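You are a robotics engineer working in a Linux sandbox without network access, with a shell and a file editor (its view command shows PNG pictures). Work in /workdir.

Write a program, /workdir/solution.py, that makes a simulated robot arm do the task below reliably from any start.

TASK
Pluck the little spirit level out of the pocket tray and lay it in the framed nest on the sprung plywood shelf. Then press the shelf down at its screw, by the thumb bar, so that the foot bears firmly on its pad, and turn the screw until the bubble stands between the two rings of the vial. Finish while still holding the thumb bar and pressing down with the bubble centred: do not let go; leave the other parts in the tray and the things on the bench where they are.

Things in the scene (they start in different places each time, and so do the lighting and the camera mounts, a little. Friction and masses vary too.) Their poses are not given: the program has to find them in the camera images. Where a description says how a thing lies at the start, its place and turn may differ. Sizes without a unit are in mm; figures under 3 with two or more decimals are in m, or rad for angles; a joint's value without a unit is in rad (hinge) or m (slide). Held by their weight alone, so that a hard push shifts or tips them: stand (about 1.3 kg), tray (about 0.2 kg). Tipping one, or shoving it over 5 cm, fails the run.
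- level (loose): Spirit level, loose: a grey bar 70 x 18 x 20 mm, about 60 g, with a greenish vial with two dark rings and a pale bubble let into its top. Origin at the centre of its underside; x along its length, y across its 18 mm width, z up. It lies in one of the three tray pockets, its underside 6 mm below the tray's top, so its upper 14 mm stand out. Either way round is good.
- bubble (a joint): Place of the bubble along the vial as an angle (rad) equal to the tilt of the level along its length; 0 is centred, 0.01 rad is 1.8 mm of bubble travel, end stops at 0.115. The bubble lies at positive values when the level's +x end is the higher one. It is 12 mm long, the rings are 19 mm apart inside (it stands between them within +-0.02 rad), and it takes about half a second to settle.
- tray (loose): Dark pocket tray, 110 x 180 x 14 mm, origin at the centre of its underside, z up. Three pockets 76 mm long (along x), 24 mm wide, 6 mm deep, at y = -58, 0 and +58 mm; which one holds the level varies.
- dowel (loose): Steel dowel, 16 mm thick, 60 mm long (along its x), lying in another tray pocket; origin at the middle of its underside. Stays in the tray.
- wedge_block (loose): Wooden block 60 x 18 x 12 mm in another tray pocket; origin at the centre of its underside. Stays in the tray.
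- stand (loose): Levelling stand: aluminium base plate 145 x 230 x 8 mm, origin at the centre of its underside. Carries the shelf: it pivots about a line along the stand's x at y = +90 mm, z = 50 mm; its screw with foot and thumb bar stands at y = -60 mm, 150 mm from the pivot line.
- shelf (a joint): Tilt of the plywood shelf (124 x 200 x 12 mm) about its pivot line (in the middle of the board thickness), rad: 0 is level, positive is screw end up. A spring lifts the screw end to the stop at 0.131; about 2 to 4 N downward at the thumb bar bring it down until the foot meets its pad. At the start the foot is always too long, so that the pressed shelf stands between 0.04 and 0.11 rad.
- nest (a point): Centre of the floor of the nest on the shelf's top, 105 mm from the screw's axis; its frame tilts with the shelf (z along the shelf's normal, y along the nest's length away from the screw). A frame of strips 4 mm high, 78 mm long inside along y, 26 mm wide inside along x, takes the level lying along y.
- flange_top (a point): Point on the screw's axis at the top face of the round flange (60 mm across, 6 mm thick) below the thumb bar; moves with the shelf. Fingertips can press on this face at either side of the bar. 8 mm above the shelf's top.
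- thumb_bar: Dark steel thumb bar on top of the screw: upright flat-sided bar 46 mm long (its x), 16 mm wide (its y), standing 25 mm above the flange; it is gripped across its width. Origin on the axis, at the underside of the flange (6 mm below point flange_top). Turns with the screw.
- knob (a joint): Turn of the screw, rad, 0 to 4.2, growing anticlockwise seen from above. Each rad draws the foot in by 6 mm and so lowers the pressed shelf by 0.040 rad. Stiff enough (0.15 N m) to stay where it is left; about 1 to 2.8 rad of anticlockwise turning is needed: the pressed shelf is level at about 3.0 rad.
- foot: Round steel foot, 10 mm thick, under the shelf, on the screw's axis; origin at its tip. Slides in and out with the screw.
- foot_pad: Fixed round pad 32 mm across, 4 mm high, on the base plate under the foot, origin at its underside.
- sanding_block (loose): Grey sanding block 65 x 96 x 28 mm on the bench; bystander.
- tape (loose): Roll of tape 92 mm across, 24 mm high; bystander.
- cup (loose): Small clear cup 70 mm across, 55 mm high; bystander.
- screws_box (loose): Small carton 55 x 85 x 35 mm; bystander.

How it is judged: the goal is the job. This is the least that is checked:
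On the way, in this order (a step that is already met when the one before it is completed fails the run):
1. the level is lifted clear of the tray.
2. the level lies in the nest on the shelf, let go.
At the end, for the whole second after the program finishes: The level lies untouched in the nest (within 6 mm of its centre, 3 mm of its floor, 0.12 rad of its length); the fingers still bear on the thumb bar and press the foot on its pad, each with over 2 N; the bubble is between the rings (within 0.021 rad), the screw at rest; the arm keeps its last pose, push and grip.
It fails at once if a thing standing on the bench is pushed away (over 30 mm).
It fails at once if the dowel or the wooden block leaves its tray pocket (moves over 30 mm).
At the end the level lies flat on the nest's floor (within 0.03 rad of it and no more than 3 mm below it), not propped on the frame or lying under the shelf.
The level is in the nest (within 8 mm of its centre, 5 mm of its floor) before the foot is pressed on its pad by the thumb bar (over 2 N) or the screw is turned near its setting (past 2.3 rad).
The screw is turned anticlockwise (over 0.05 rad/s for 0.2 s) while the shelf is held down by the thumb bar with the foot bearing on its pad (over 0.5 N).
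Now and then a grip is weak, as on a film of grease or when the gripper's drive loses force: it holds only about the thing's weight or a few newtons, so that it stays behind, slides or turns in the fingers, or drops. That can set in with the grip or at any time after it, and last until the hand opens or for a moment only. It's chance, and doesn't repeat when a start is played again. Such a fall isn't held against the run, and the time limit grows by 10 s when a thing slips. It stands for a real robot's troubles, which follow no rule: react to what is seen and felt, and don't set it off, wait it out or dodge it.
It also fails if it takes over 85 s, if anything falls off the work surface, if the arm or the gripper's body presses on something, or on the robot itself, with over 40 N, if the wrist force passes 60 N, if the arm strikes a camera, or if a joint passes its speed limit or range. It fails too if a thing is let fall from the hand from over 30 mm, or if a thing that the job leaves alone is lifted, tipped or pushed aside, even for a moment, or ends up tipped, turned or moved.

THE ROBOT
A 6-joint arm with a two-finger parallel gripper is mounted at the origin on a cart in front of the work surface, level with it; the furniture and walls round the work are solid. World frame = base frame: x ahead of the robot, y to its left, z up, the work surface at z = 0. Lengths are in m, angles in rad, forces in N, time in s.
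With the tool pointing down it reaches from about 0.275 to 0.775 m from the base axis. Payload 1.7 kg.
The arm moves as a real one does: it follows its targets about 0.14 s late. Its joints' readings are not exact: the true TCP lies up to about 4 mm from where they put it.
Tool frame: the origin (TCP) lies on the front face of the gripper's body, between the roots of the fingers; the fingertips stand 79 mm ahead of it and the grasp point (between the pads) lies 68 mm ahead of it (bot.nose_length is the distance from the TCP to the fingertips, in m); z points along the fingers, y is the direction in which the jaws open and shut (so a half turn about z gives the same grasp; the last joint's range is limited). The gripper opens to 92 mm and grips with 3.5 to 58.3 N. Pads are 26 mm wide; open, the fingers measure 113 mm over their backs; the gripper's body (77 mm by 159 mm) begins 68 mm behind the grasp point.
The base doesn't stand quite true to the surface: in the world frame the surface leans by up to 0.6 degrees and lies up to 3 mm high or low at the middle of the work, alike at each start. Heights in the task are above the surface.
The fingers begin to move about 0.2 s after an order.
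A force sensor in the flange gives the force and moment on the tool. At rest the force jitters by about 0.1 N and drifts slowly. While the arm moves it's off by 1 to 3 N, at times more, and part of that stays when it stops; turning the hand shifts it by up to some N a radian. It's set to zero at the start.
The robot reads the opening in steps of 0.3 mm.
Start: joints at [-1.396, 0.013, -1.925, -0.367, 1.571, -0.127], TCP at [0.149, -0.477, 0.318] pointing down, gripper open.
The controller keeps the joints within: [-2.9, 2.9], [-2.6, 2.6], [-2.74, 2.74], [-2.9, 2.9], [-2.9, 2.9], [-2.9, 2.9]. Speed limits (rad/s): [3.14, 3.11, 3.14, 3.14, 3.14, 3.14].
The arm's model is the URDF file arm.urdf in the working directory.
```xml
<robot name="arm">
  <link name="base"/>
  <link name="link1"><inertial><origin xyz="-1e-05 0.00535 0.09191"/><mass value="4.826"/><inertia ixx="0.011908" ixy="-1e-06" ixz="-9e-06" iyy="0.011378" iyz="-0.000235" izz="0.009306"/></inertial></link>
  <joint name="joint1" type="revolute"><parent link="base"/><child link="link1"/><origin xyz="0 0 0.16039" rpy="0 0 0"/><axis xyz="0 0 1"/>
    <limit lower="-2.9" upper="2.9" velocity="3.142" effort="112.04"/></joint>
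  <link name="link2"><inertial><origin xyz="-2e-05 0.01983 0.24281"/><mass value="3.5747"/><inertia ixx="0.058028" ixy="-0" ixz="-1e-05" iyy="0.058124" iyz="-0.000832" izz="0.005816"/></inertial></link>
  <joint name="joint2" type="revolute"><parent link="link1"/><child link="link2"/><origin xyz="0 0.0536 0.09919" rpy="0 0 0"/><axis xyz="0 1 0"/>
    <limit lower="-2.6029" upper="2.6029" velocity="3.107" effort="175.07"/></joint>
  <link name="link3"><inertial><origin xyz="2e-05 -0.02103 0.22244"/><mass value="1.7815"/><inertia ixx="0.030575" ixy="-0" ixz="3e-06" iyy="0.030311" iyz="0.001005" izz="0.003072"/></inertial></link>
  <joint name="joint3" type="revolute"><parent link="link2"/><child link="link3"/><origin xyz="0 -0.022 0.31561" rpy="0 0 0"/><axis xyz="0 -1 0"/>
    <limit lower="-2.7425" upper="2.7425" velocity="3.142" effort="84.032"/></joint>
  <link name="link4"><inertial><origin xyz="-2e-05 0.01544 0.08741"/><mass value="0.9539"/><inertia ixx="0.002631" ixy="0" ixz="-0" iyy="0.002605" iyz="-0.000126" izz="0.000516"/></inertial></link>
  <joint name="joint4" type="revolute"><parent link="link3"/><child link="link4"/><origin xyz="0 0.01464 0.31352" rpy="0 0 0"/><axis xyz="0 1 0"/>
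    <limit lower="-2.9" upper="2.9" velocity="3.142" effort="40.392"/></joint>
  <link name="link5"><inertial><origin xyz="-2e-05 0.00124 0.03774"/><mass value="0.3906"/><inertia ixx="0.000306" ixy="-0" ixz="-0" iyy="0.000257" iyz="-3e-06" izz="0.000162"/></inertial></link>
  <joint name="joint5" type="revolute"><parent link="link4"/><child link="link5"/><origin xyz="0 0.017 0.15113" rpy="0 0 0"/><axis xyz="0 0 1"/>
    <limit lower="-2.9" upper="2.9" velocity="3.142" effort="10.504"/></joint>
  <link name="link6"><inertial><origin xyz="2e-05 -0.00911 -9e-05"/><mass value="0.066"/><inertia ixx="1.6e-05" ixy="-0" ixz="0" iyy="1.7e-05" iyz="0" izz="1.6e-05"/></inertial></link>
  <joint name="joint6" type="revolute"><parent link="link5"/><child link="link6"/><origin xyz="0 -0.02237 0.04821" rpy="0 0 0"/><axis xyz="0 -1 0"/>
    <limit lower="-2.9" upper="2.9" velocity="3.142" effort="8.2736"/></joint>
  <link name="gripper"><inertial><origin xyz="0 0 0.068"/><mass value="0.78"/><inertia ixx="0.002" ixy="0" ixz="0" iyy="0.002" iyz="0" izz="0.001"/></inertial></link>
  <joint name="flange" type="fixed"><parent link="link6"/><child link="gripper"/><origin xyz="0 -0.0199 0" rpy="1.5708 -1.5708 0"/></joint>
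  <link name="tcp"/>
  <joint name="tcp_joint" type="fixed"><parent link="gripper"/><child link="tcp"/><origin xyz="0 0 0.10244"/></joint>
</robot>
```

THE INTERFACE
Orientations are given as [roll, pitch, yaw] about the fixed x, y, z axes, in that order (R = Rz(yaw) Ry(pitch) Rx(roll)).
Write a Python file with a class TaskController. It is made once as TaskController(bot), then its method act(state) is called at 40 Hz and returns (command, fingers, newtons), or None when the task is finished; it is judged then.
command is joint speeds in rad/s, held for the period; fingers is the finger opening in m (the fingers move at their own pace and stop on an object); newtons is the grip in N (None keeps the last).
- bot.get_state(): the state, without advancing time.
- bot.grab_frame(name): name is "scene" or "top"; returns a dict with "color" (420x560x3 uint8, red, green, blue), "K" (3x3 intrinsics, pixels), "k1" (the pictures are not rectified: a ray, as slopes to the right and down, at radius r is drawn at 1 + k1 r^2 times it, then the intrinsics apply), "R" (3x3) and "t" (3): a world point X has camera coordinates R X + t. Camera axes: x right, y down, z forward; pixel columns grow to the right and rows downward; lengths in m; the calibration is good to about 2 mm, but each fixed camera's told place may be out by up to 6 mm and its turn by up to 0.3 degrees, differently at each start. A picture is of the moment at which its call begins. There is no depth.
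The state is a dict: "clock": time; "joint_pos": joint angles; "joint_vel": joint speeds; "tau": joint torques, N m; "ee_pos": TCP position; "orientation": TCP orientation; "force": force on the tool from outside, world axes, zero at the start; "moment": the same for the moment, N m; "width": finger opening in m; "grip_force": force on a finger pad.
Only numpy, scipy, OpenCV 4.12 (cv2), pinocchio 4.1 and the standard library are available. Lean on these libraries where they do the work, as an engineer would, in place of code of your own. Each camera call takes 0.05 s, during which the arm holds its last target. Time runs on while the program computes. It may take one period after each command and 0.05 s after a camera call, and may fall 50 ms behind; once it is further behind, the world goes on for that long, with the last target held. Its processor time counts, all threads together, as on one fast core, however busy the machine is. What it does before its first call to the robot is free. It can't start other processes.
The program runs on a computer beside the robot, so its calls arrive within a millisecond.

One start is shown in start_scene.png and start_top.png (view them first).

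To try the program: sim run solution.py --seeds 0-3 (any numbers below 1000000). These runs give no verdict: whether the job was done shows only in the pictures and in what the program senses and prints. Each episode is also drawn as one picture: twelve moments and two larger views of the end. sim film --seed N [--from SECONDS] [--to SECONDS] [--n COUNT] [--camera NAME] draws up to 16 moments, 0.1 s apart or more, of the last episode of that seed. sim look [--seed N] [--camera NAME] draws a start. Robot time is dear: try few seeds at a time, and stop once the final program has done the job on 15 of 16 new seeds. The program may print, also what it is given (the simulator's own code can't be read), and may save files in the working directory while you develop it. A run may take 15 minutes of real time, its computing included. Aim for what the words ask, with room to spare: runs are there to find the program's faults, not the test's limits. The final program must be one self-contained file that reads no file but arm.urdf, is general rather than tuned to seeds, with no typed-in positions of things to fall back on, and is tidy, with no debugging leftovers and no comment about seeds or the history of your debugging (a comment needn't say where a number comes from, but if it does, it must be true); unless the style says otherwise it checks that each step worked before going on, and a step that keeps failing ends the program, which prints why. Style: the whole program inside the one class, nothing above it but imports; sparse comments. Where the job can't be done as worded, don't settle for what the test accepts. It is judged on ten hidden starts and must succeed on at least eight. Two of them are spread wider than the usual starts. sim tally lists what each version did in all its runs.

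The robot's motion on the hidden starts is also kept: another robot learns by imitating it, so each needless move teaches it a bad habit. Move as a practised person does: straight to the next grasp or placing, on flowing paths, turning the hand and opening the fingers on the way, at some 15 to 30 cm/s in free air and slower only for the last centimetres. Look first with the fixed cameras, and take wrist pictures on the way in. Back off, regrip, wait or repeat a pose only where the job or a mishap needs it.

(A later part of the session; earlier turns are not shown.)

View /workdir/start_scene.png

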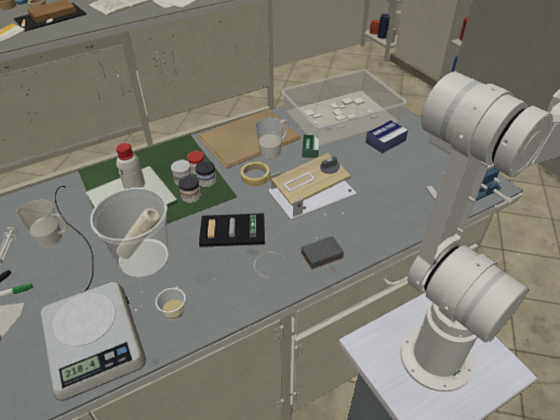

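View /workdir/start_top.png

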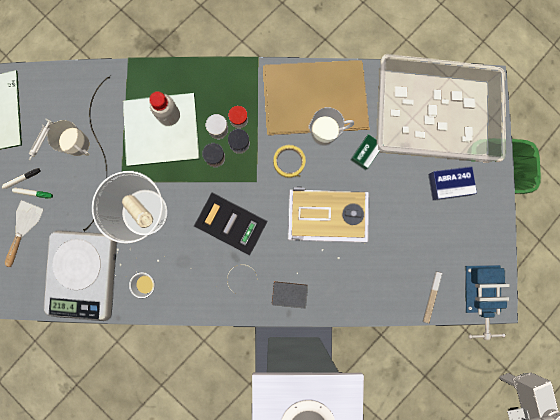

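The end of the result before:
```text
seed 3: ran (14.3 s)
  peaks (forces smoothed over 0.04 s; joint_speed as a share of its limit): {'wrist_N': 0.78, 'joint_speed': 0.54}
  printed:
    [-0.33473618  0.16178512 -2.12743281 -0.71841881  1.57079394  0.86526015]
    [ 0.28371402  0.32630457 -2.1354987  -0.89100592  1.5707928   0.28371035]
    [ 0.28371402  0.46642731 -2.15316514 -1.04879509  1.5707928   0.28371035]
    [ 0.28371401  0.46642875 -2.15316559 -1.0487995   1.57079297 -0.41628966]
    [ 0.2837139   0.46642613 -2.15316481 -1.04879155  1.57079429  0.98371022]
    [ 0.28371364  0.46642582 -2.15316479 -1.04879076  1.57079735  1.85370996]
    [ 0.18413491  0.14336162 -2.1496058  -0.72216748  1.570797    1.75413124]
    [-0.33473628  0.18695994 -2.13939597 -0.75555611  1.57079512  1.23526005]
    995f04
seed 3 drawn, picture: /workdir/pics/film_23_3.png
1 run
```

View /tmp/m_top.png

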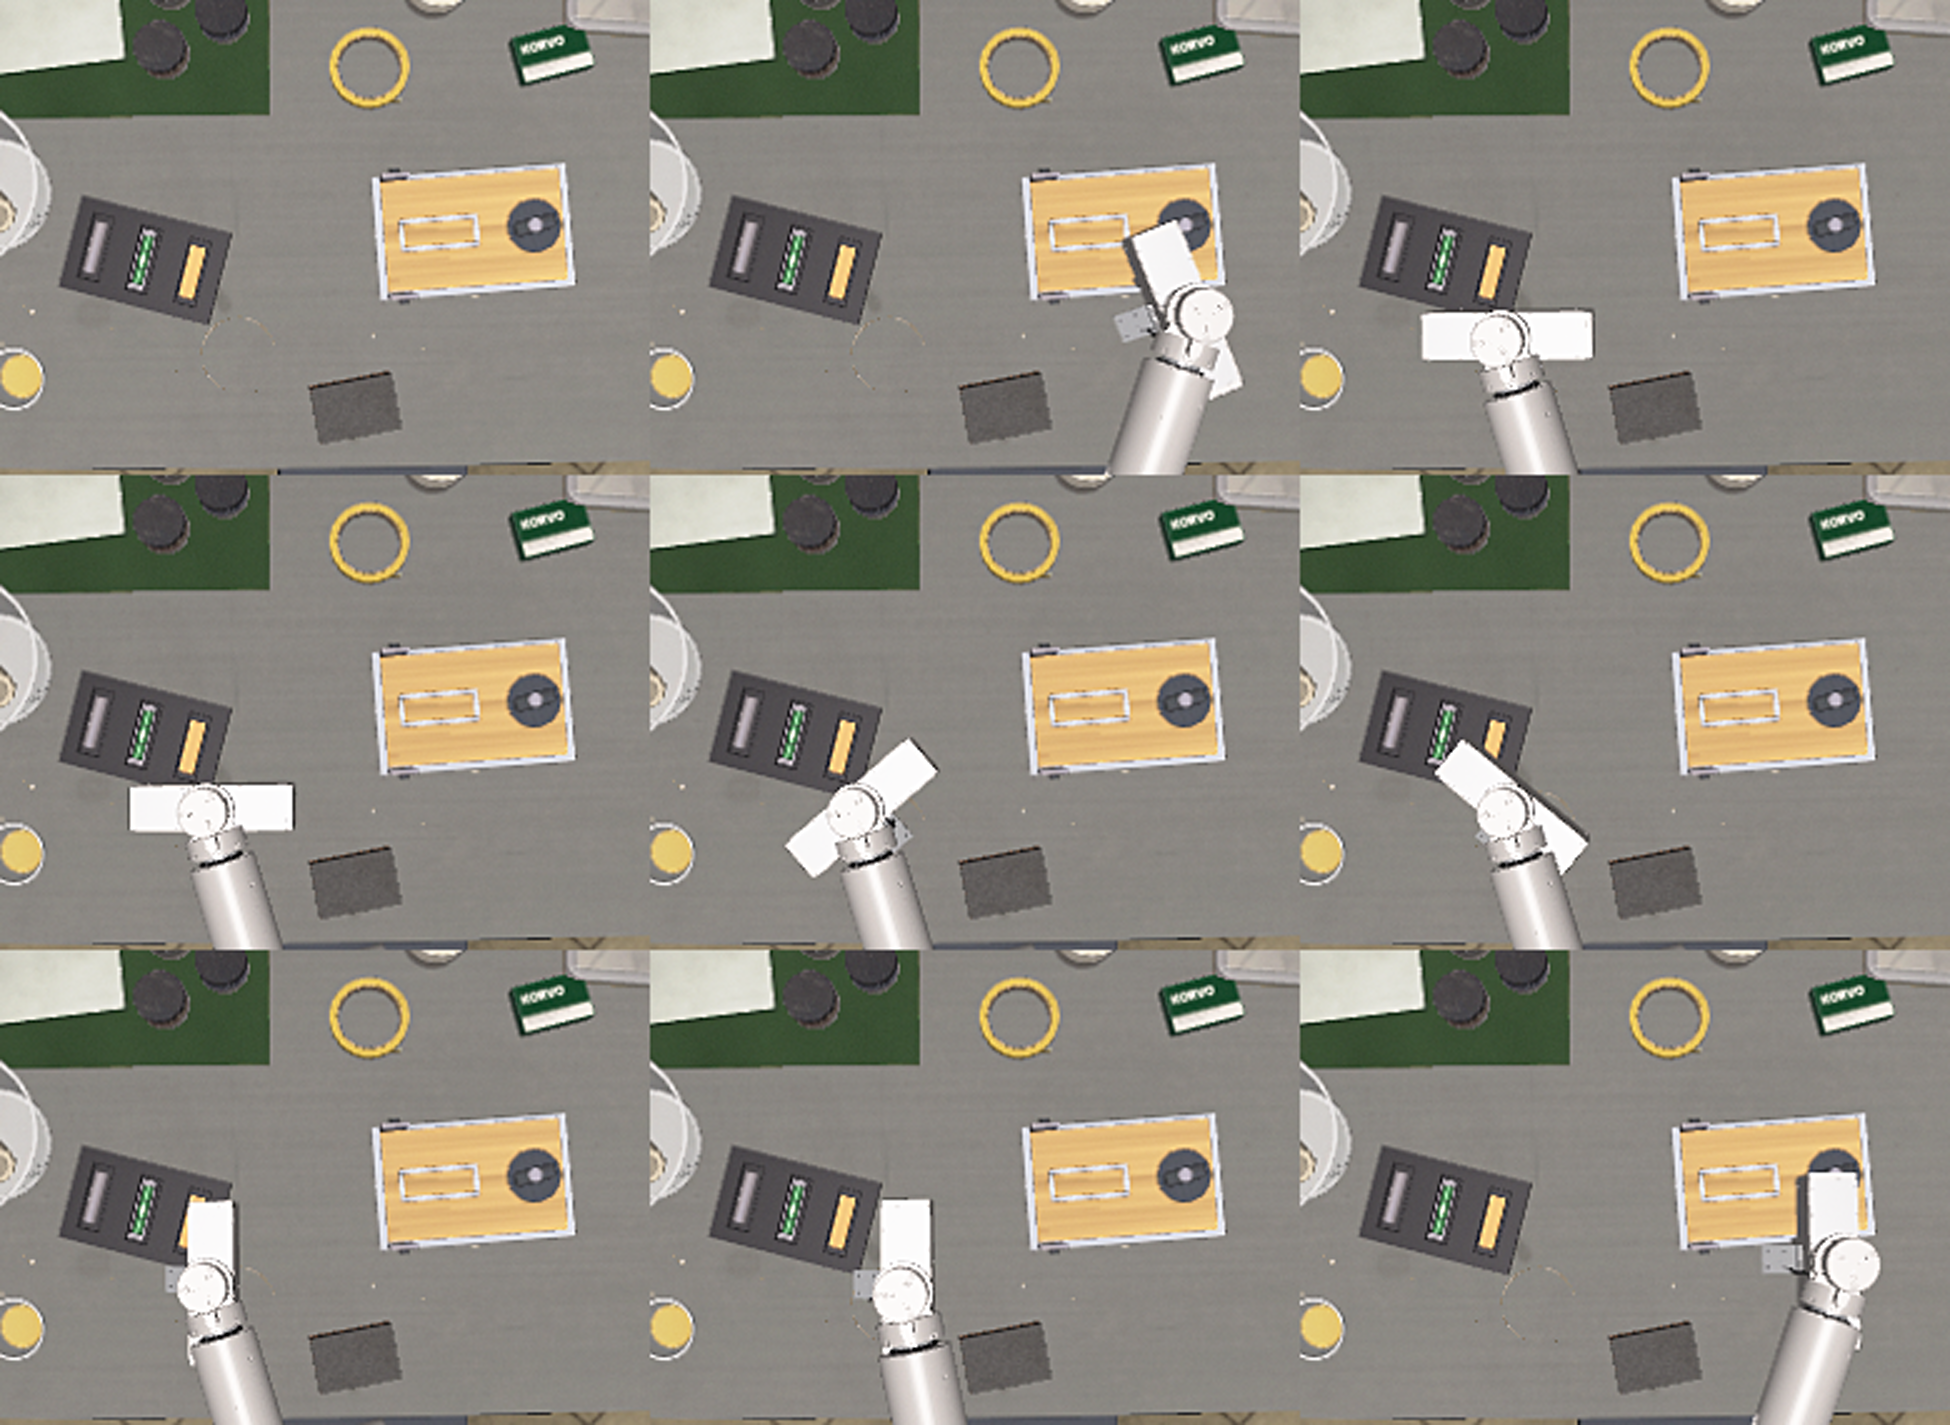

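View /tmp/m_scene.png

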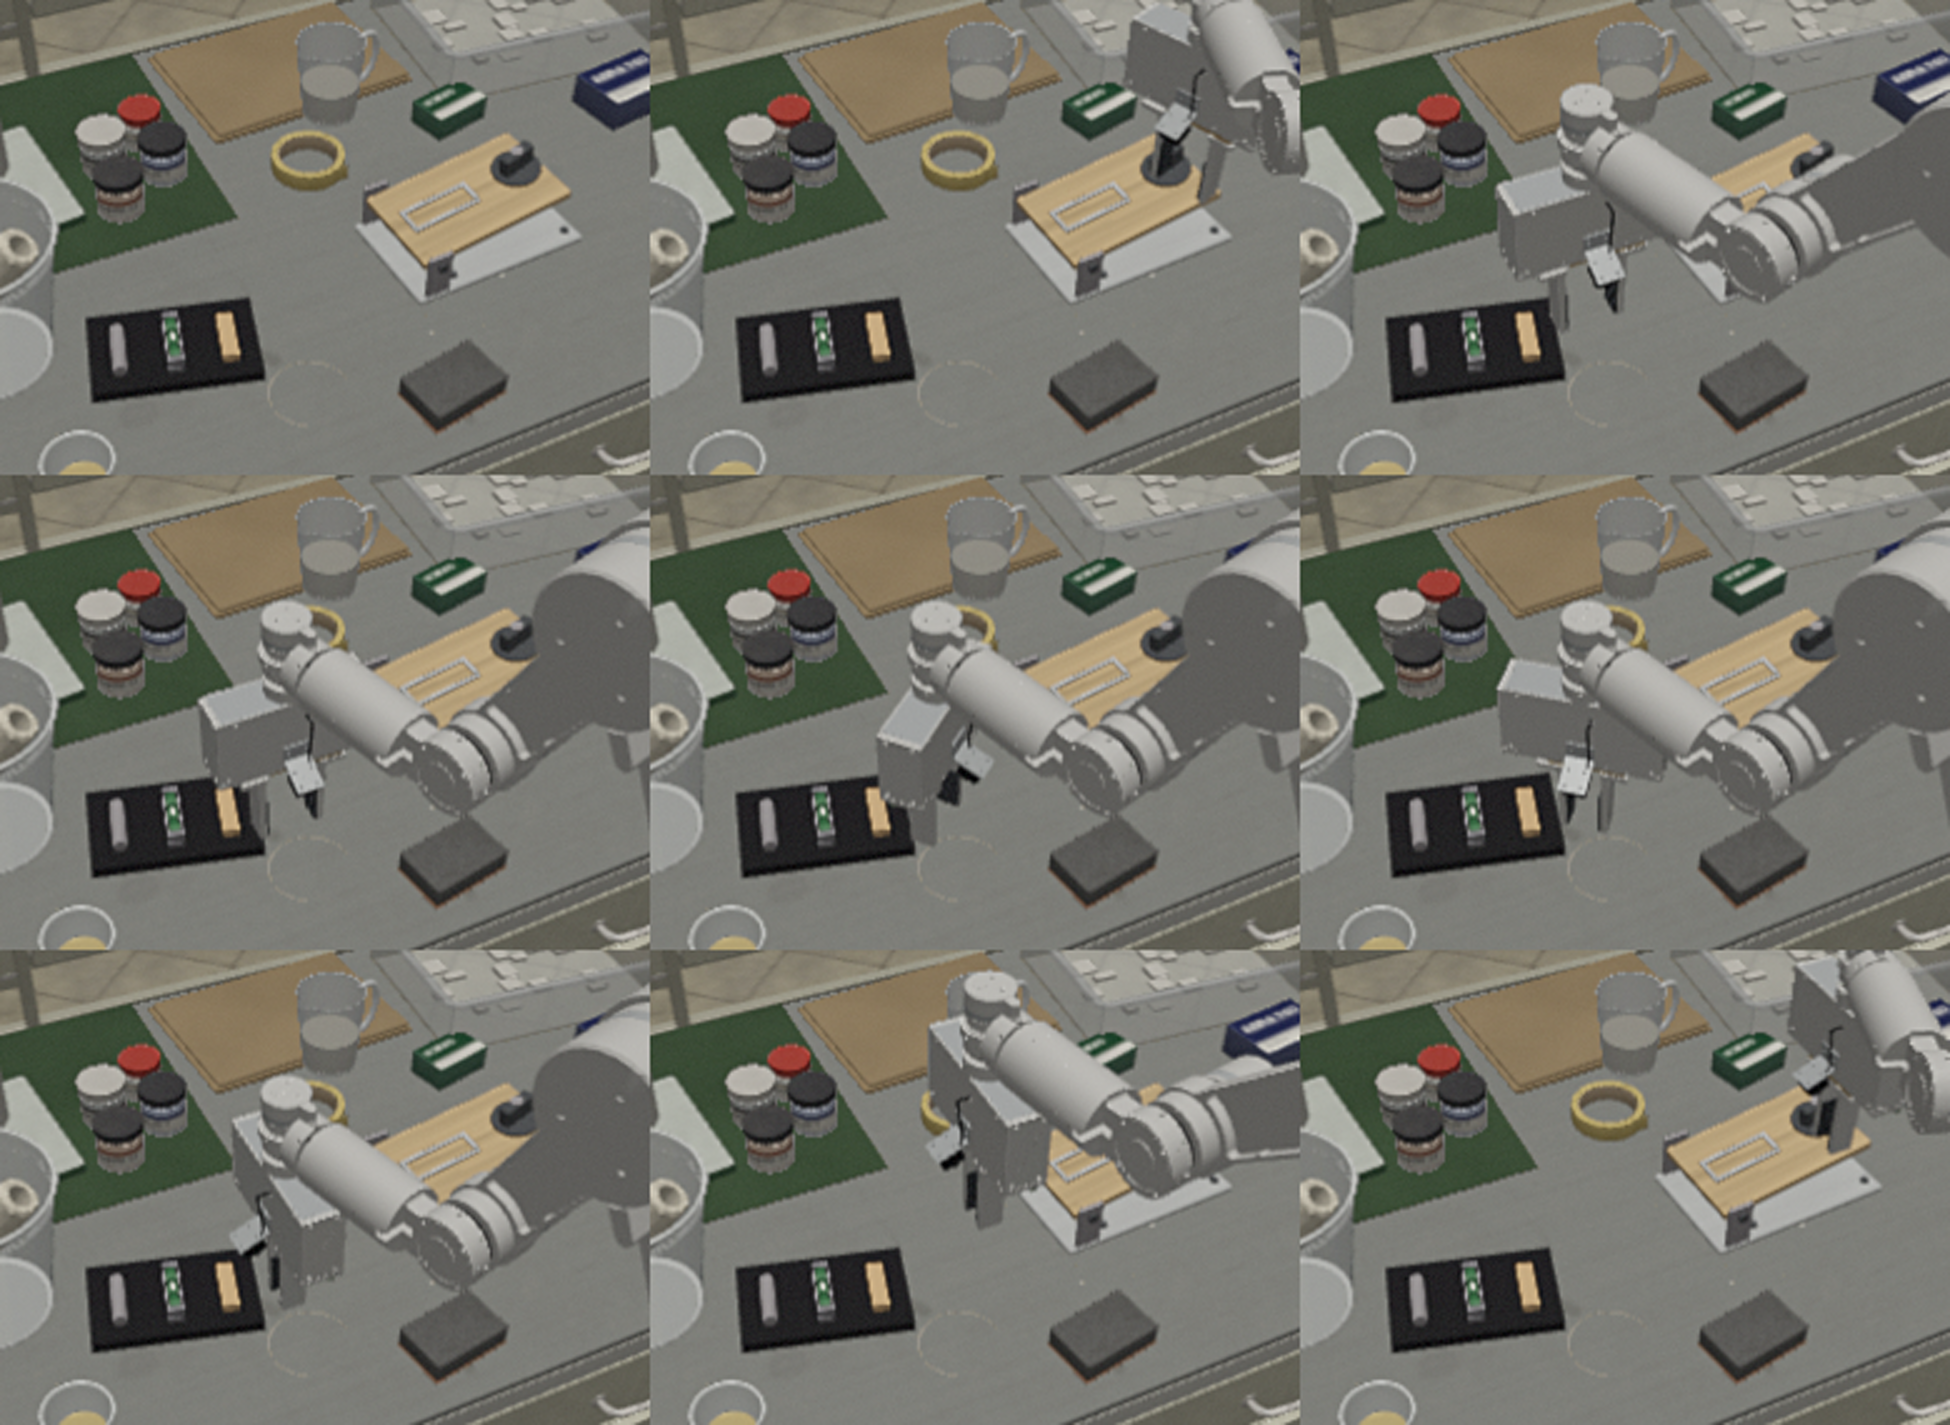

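```bash
cd /workdir; python3 - <<'E'
import pickle,glob,cv2,numpy as np
np.set_printoptions(precision=4,suppress=True,linewidth=200)
sh,log=pickle.load(open(glob.glob('data/sv_*')[0],'rb'))
for st,r,q in log[:130:3]+log[130::12]: print(round(st['clock'],3),(q-st['joint_pos']),r[0][[0,5]],st['force'].round(2),st['moment'].round(2),round(st['width'],4))
from scipy.spatial.transform import Rotation as Ro
def proj(f,X):
    c=X@f['R'].T+f['t']; n=c[...,:2]/c[...,2:]; n=n*(1+f['k1']*(n**2).sum(-1,keepdims=True))
    return n*[f['K'][0,0],f['K'][1,1]]+f['K'][:2,2]
ims=[]
for s in sh[1:]:
    R=Ro.from_euler('xyz',s['st']['orientation']).as_matrix(); p=s['st']['ee_pos']
    u,v=np.meshgrid(np.arange(-60,60,.25),np.arange(-100,100,.25))
    X=p+np.stack([u,v,0*u-80],-1)/1000@R.T
    m=proj(s['top'],X).astype('f4'); ims.append(cv2.remap(s['top']['color'][...,::-1],m[...,0],m[...,1],cv2.INTER_CUBIC))
cv2.imwrite('/tmp/a.png',np.vstack([np.hstack(ims[:4]),np.hstack(ims[4:])]))
E
```

View /tmp/a.png

View /workdir/pics/film_23_3.png

```text
0.0 [ 0.0005  0.0001 -0.0001 -0.0002 -0.      0.0005] [0.0197 0.0184] [0. 0. 0.] [-0.01  0.    0.01] 0.092
0.175 [ 0.0077  0.0011 -0.0015 -0.0025  0.      0.0072] [0.1331 0.1245] [-0.22  0.14  0.02] [0.03 0.01 0.01] 0.092
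0.25 [ 0.0226  0.0032 -0.0044 -0.0076  0.      0.0201] [0.2376 0.2221] [-0.66 -0.02 -0.23] [-0.01  0.04 -0.  ] 0.092
0.325 [ 0.039   0.0064 -0.0085 -0.0137  0.      0.0333] [0.3331 0.3114] [-1.04 -0.67 -0.63] [-0.02  0.08 -0.  ] 0.0901
0.4 [ 0.0532  0.0099 -0.0121 -0.0173  0.      0.0463] [0.4196 0.3923] [-0.96 -0.54  0.05] [-0.02  0.04 -0.  ] 0.0753
0.475 [ 0.0654  0.012  -0.0142 -0.0213  0.      0.0585] [0.4972 0.4649] [-0.58 -1.46  0.1 ] [-0.    0.03 -0.01] 0.0576
0.55 [ 0.0768  0.0132 -0.0159 -0.0254  0.      0.0697] [0.5658 0.529 ] [-0.19 -0.26  0.33] [-0.02  0.02 -0.  ] 0.0517
0.625 [ 0.0873  0.0144 -0.0178 -0.029   0.      0.0797] [0.6255 0.5849] [-0.86 -0.23  0.51] [-0.02  0.03 -0.  ] 0.0504
0.7 [ 0.0964  0.0157 -0.0196 -0.032   0.      0.0884] [0.6763 0.6323] [-0.25 -0.23  0.11] [-0.02  0.02  0.  ] 0.0501
0.775 [ 0.1042  0.0168 -0.0211 -0.0346  0.      0.0958] [0.718  0.6713] [-0.78 -0.85 -0.94] [-0.02  0.03 -0.  ] 0.0501
0.85 [ 0.1106  0.0177 -0.0223 -0.0368  0.      0.1019] [0.7509 0.702 ] [-0.48  0.74 -0.82] [-0.02  0.01 -0.01] 0.0501
0.925 [ 0.1157  0.0184 -0.0233 -0.0385  0.      0.1067] [0.7747 0.7244] [-0.42 -0.6  -0.46] [-0.03  0.01 -0.01] 0.0501
1.0 [ 0.1193  0.0189 -0.024  -0.0397  0.      0.1103] [0.7897 0.7383] [-0.44 -0.37 -0.54] [-0.03  0.   -0.  ] 0.0501
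1.075 [ 0.1216  0.0192 -0.0244 -0.0405  0.      0.1126] [0.7956 0.7439] [-0.34 -0.48 -0.87] [-0.04  0.   -0.  ] 0.0501
1.15 [ 0.1225  0.0193 -0.0246 -0.0408 -0.      0.1136] [0.7926 0.7411] [-0.57 -0.36 -0.52] [-0.03 -0.01 -0.  ] 0.0501
1.225 [ 0.1219  0.0192 -0.0245 -0.0407 -0.      0.1133] [0.7807 0.7299] [-0.28 -0.84 -0.39] [-0.02 -0.01 -0.01] 0.0501
1.3 [ 0.12    0.0189 -0.0241 -0.0402 -0.      0.1117] [0.7598 0.7104] [-0.11 -0.8  -0.32] [-0.01 -0.02 -0.02] 0.0501
1.375 [ 0.1168  0.0184 -0.0235 -0.0391 -0.      0.1088] [0.73   0.6825] [-0.02 -0.63  0.48] [-0.   -0.02  0.01] 0.0501
1.45 [ 0.1121  0.0178 -0.0225 -0.0376 -0.      0.1047] [0.6912 0.6462] [ 0.89 -0.66 -0.02] [ 0.02 -0.04 -0.01] 0.0501
1.525 [ 0.106   0.0169 -0.0214 -0.0357 -0.      0.0993] [0.6434 0.6016] [-0.54 -1.22 -0.59] [-0.   -0.04  0.01] 0.0501
1.6 [ 0.0986  0.0159 -0.0199 -0.0333 -0.      0.0926] [0.5867 0.5486] [-0.28 -1.05  0.69] [ 0.02 -0.02  0.  ] 0.0501
1.675 [ 0.0898  0.0146 -0.0182 -0.0305 -0.      0.0846] [0.5211 0.4872] [ 0.45 -0.52 -0.09] [ 0.03 -0.04 -0.01] 0.0501
1.75 [ 0.0796  0.0132 -0.0163 -0.0272 -0.      0.0753] [0.4465 0.4174] [ 0.5  -0.63  0.35] [ 0.03 -0.01 -0.01] 0.0501
1.825 [ 0.068   0.0115 -0.0141 -0.0234 -0.      0.0647] [0.3629 0.3393] [-0.03 -0.12 -0.11] [ 0.03 -0.01  0.01] 0.0501
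1.9 [ 0.055   0.0097 -0.0116 -0.0192 -0.      0.0529] [0.2704 0.2528] [-0.13 -0.58 -0.97] [ 0.04 -0.02 -0.01] 0.0501
1.975 [ 0.0406  0.0076 -0.0088 -0.0145 -0.      0.0397] [0.1689 0.158 ] [ 0.24 -0.41 -0.12] [0.04 0.   0.01] 0.0501
2.05 [ 0.0249  0.0054 -0.0058 -0.0094 -0.      0.0252] [0.0585 0.0547] [-0.51  0.19 -0.41] [ 0.04 -0.02 -0.  ] 0.0501
2.125 [ 0.01    0.0031 -0.0029 -0.0042 -0.      0.0113] [0. 0.] [-0.16  0.11 -0.35] [ 0.03 -0.   -0.01] 0.0501
2.2 [ 0.0026  0.0016 -0.0013 -0.0015 -0.      0.004 ] [0. 0.] [-0.37  0.48 -0.67] [0.02 0.   0.  ] 0.0501
2.275 [ 0.0008  0.0011 -0.001  -0.0005 -0.      0.0013] [0. 0.] [-0.18  0.11 -0.4 ] [ 0.02  0.01 -0.01] 0.0501
2.35 [ 0.0008  0.0009 -0.001  -0.0001 -0.      0.0004] [0. 0.] [-0.22 -0.31 -0.25] [ 0.01  0.   -0.01] 0.0501
2.425 [ 0.0008  0.0009 -0.001   0.0001 -0.      0.0001] [0. 0.] [-0.13  0.02 -0.22] [ 0.01 -0.   -0.02] 0.0501
2.5 [ 0.0013  0.0009 -0.001   0.     -0.     -0.0005] [ 0.0204 -0.0192] [-0.36 -0.5  -0.47] [-0.01  0.01 -0.02] 0.0501
2.675 [ 0.0086  0.0026 -0.0006 -0.002   0.     -0.0074] [ 0.1358 -0.1277] [-0.39 -0.25 -0.4 ] [0.   0.01 0.01] 0.0501
2.75 [ 0.0219  0.0063 -0.0008 -0.0057  0.     -0.0217] [ 0.2389 -0.2247] [-0.52 -0.68 -0.55] [-0.03  0.02 -0.01] 0.0501
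2.825 [ 0.0367  0.0104 -0.0011 -0.0095  0.     -0.0345] [ 0.3296 -0.3099] [-0.31 -0.62 -0.12] [-0.03  0.01 -0.02] 0.0501
2.9 [ 0.0502  0.0141 -0.0014 -0.0132  0.     -0.0466] [ 0.4079 -0.3836] [-0.44 -0.83 -0.76] [-0.03  0.02 -0.01] 0.0501
2.975 [ 0.0618  0.0171 -0.0014 -0.0165  0.     -0.0576] [ 0.4739 -0.4456] [-0.29 -1.16 -0.72] [-0.04  0.    0.01] 0.0501
3.05 [ 0.0716  0.0196 -0.0015 -0.0194  0.     -0.0672] [ 0.5275 -0.496 ] [-0.7  -1.13 -0.23] [-0.02  0.   -0.02] 0.0501
3.125 [ 0.0798  0.0217 -0.0016 -0.0217  0.     -0.0751] [ 0.5687 -0.5348] [-1.5  -0.03 -0.69] [-0.02 -0.01 -0.01] 0.0501
3.2 [ 0.0861  0.0234 -0.0017 -0.0235  0.     -0.0813] [ 0.5976 -0.5619] [-0.32 -0.51 -0.27] [ 0.01 -0.01 -0.01] 0.0501
3.275 [ 0.0905  0.0245 -0.0017 -0.0248 -0.     -0.0856] [ 0.6141 -0.5775] [-0.34  0.4  -0.67] [-0.02  0.01  0.  ] 0.0501
3.35 [ 0.093   0.0252 -0.0018 -0.0256 -0.     -0.0882] [ 0.6182 -0.5813] [-0.51 -0.74 -0.79] [-0.    0.01 -0.01] 0.0501
3.425 [ 0.0936  0.0253 -0.0018 -0.0258 -0.     -0.0889] [ 0.61   -0.5736] [-1.31  0.27 -0.13] [-0.   -0.02  0.01] 0.0501
3.45 [ 0.0933  0.0252 -0.0018 -0.0257 -0.     -0.0888] [ 0.6045 -0.5684] [-1.27  0.09 -0.46] [ 0.02 -0.02 -0.01] 0.0501
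3.75 [ 0.0739  0.0199 -0.0015 -0.0206 -0.     -0.0717] [ 0.4313 -0.4056] [-1.39  0.48 -0.3 ] [ 0.05 -0.01  0.01] 0.0501
4.05 [ 0.0238  0.0063 -0.0007 -0.007  -0.     -0.0259] [ 0.0602 -0.0566] [-1.91  0.03  0.01] [ 0.05  0.03 -0.  ] 0.0501
4.35 [ 0.0003  0.0003 -0.0004  0.0002 -0.     -0.0005] [0. 0.] [-1.87 -0.21 -0.52] [ 0.02  0.01 -0.  ] 0.0501
4.75 [ 0.0003  0.0277 -0.004  -0.0287 -0.     -0.    ] [0. 0.] [-1.47 -0.34  0.08] [ 0.02  0.01 -0.  ] 0.0501
5.05 [ 0.0003  0.0466 -0.0062 -0.0516 -0.     -0.    ] [0. 0.] [-1.11 -0.22 -0.47] [ 0.02  0.01 -0.01] 0.0501
5.35 [ 0.0003 -0.0007 -0.0002 -0.0023 -0.     -0.    ] [0. 0.] [-1.12  0.15 -0.54] [ 0.03  0.   -0.01] 0.0501
5.75 [ 0.0003 -0.0007 -0.0003  0.0003 -0.     -0.0173] [-0.     -0.3777] [-1.22  0.01 -0.12] [-0.    0.02 -0.01] 0.0501
6.05 [-0.0003 -0.0007 -0.0003  0.0003 -0.     -0.176 ] [-0.     -1.3005] [-1.85 -0.27  0.3 ] [0.01 0.02 0.  ] 0.0501
6.35 [-0.0003 -0.0007 -0.0003  0.0003 -0.     -0.153 ] [-0.     -0.7468] [-2.21  0.37 -0.82] [0.01 0.03 0.01] 0.0501
6.65 [-0.0003 -0.0007 -0.0003  0.0003 -0.     -0.0076] [0. 0.] [-1.92 -0.32  0.03] [0.02 0.02 0.  ] 0.0501
7.05 [-0.0003 -0.0007 -0.0003  0.0003 -0.      0.0158] [-0.      0.3453] [-2.13 -0.36  0.16] [0.02 0.02 0.01] 0.0501
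7.35 [-0.0003  0.0002 -0.0003  0.0003 -0.      0.1896] [-0.      1.4755] [-2.28 -0.55 -0.43] [ 0.    0.03 -0.  ] 0.0318
7.65 [-0.0003  0.0003 -0.0003  0.0003 -0.      0.2653] [-0.      1.7308] [-1.64 -0.42 -0.01] [ 0.02 -0.    0.  ] 0.0299
7.95 [-0.0003  0.0003 -0.0003  0.0003 -0.      0.2073] [-0.     1.111] [-1.43  0.31  0.08] [0.02 0.02 0.01] 0.0299
8.25 [-0.0003  0.0002 -0.0003  0.0003 -0.      0.0322] [0. 0.] [-0.78  0.41 -0.51] [ 0.02  0.01 -0.01] 0.0299
8.55 [-0.0003  0.0002 -0.0003  0.0003 -0.      0.0009] [0. 0.] [-0.8  -0.29 -0.55] [ 0.01  0.   -0.01] 0.0299
8.95 [-0.0003  0.0003 -0.0003  0.0003 -0.      0.168 ] [-0.     1.438] [-0.48  0.1  -0.11] [0.01 0.   0.01] 0.0246
9.25 [-0.0003  0.0003 -0.0003  0.0003 -0.      0.2309] [-0.      1.3615] [-0.48 -0.07 -0.02] [-0.   -0.01 -0.  ] 0.018
9.55 [-0.0003  0.0003 -0.0003  0.0003 -0.      0.0398] [0. 0.] [-0.01 -0.67  0.02] [0.01 0.   0.  ] 0.018
9.85 [-0.0003  0.0003 -0.0002  0.0003  0.      0.0004] [0. 0.] [ 0.21 -0.36 -0.19] [ 0.01 -0.    0.01] 0.018
10.25 [-0.0237 -0.0666  0.0008  0.0665 -0.     -0.0208] [-0.1646 -0.1646] [-0.09 -0.46 -1.68] [0.03 0.02 0.01] 0.018
10.55 [-0.0301 -0.0858  0.002   0.0893 -0.     -0.028 ] [-0.1558 -0.1558] [ 0.07 -0.12 -0.57] [ 0.01 -0.01  0.01] 0.018
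10.85 [-0.0069 -0.0078  0.0007  0.0164  0.     -0.0059] [0. 0.] [ 0.51 -0.3  -0.16] [-0.03  0.01  0.01] 0.018
11.15 [-0.0011  0.0019  0.0002  0.0011 -0.     -0.0004] [0. 0.] [ 0.52 -0.6  -0.39] [-0.01 -0.01 -0.01] 0.018
11.55 [-0.0521  0.0059  0.0006 -0.0039 -0.     -0.0497] [-0.4433 -0.4433] [-0.12  0.36 -0.15] [ 0.05  0.02 -0.01] 0.018
11.85 [-0.0947  0.0088  0.0013 -0.0097 -0.     -0.0936] [-0.646 -0.646] [ 0.6   0.39 -1.09] [0.03 0.   0.01] 0.018
12.15 [-0.088   0.0081  0.0011 -0.0093 -0.     -0.0887] [-0.5244 -0.5244] [ 0.26 -0.7   0.  ] [-0.02 -0.01  0.01] 0.018
12.45 [-0.0311  0.0032  0.     -0.0058  0.     -0.034 ] [-0.0784 -0.0784] [ 0.52 -0.93 -0.69] [-0.04 -0.01  0.01] 0.018
12.75 [-0.0002  0.0005 -0.0005 -0.001  -0.     -0.0005] [0. 0.] [ 0.07 -0.84 -0.47] [-0.01 -0.    0.01] 0.018
```

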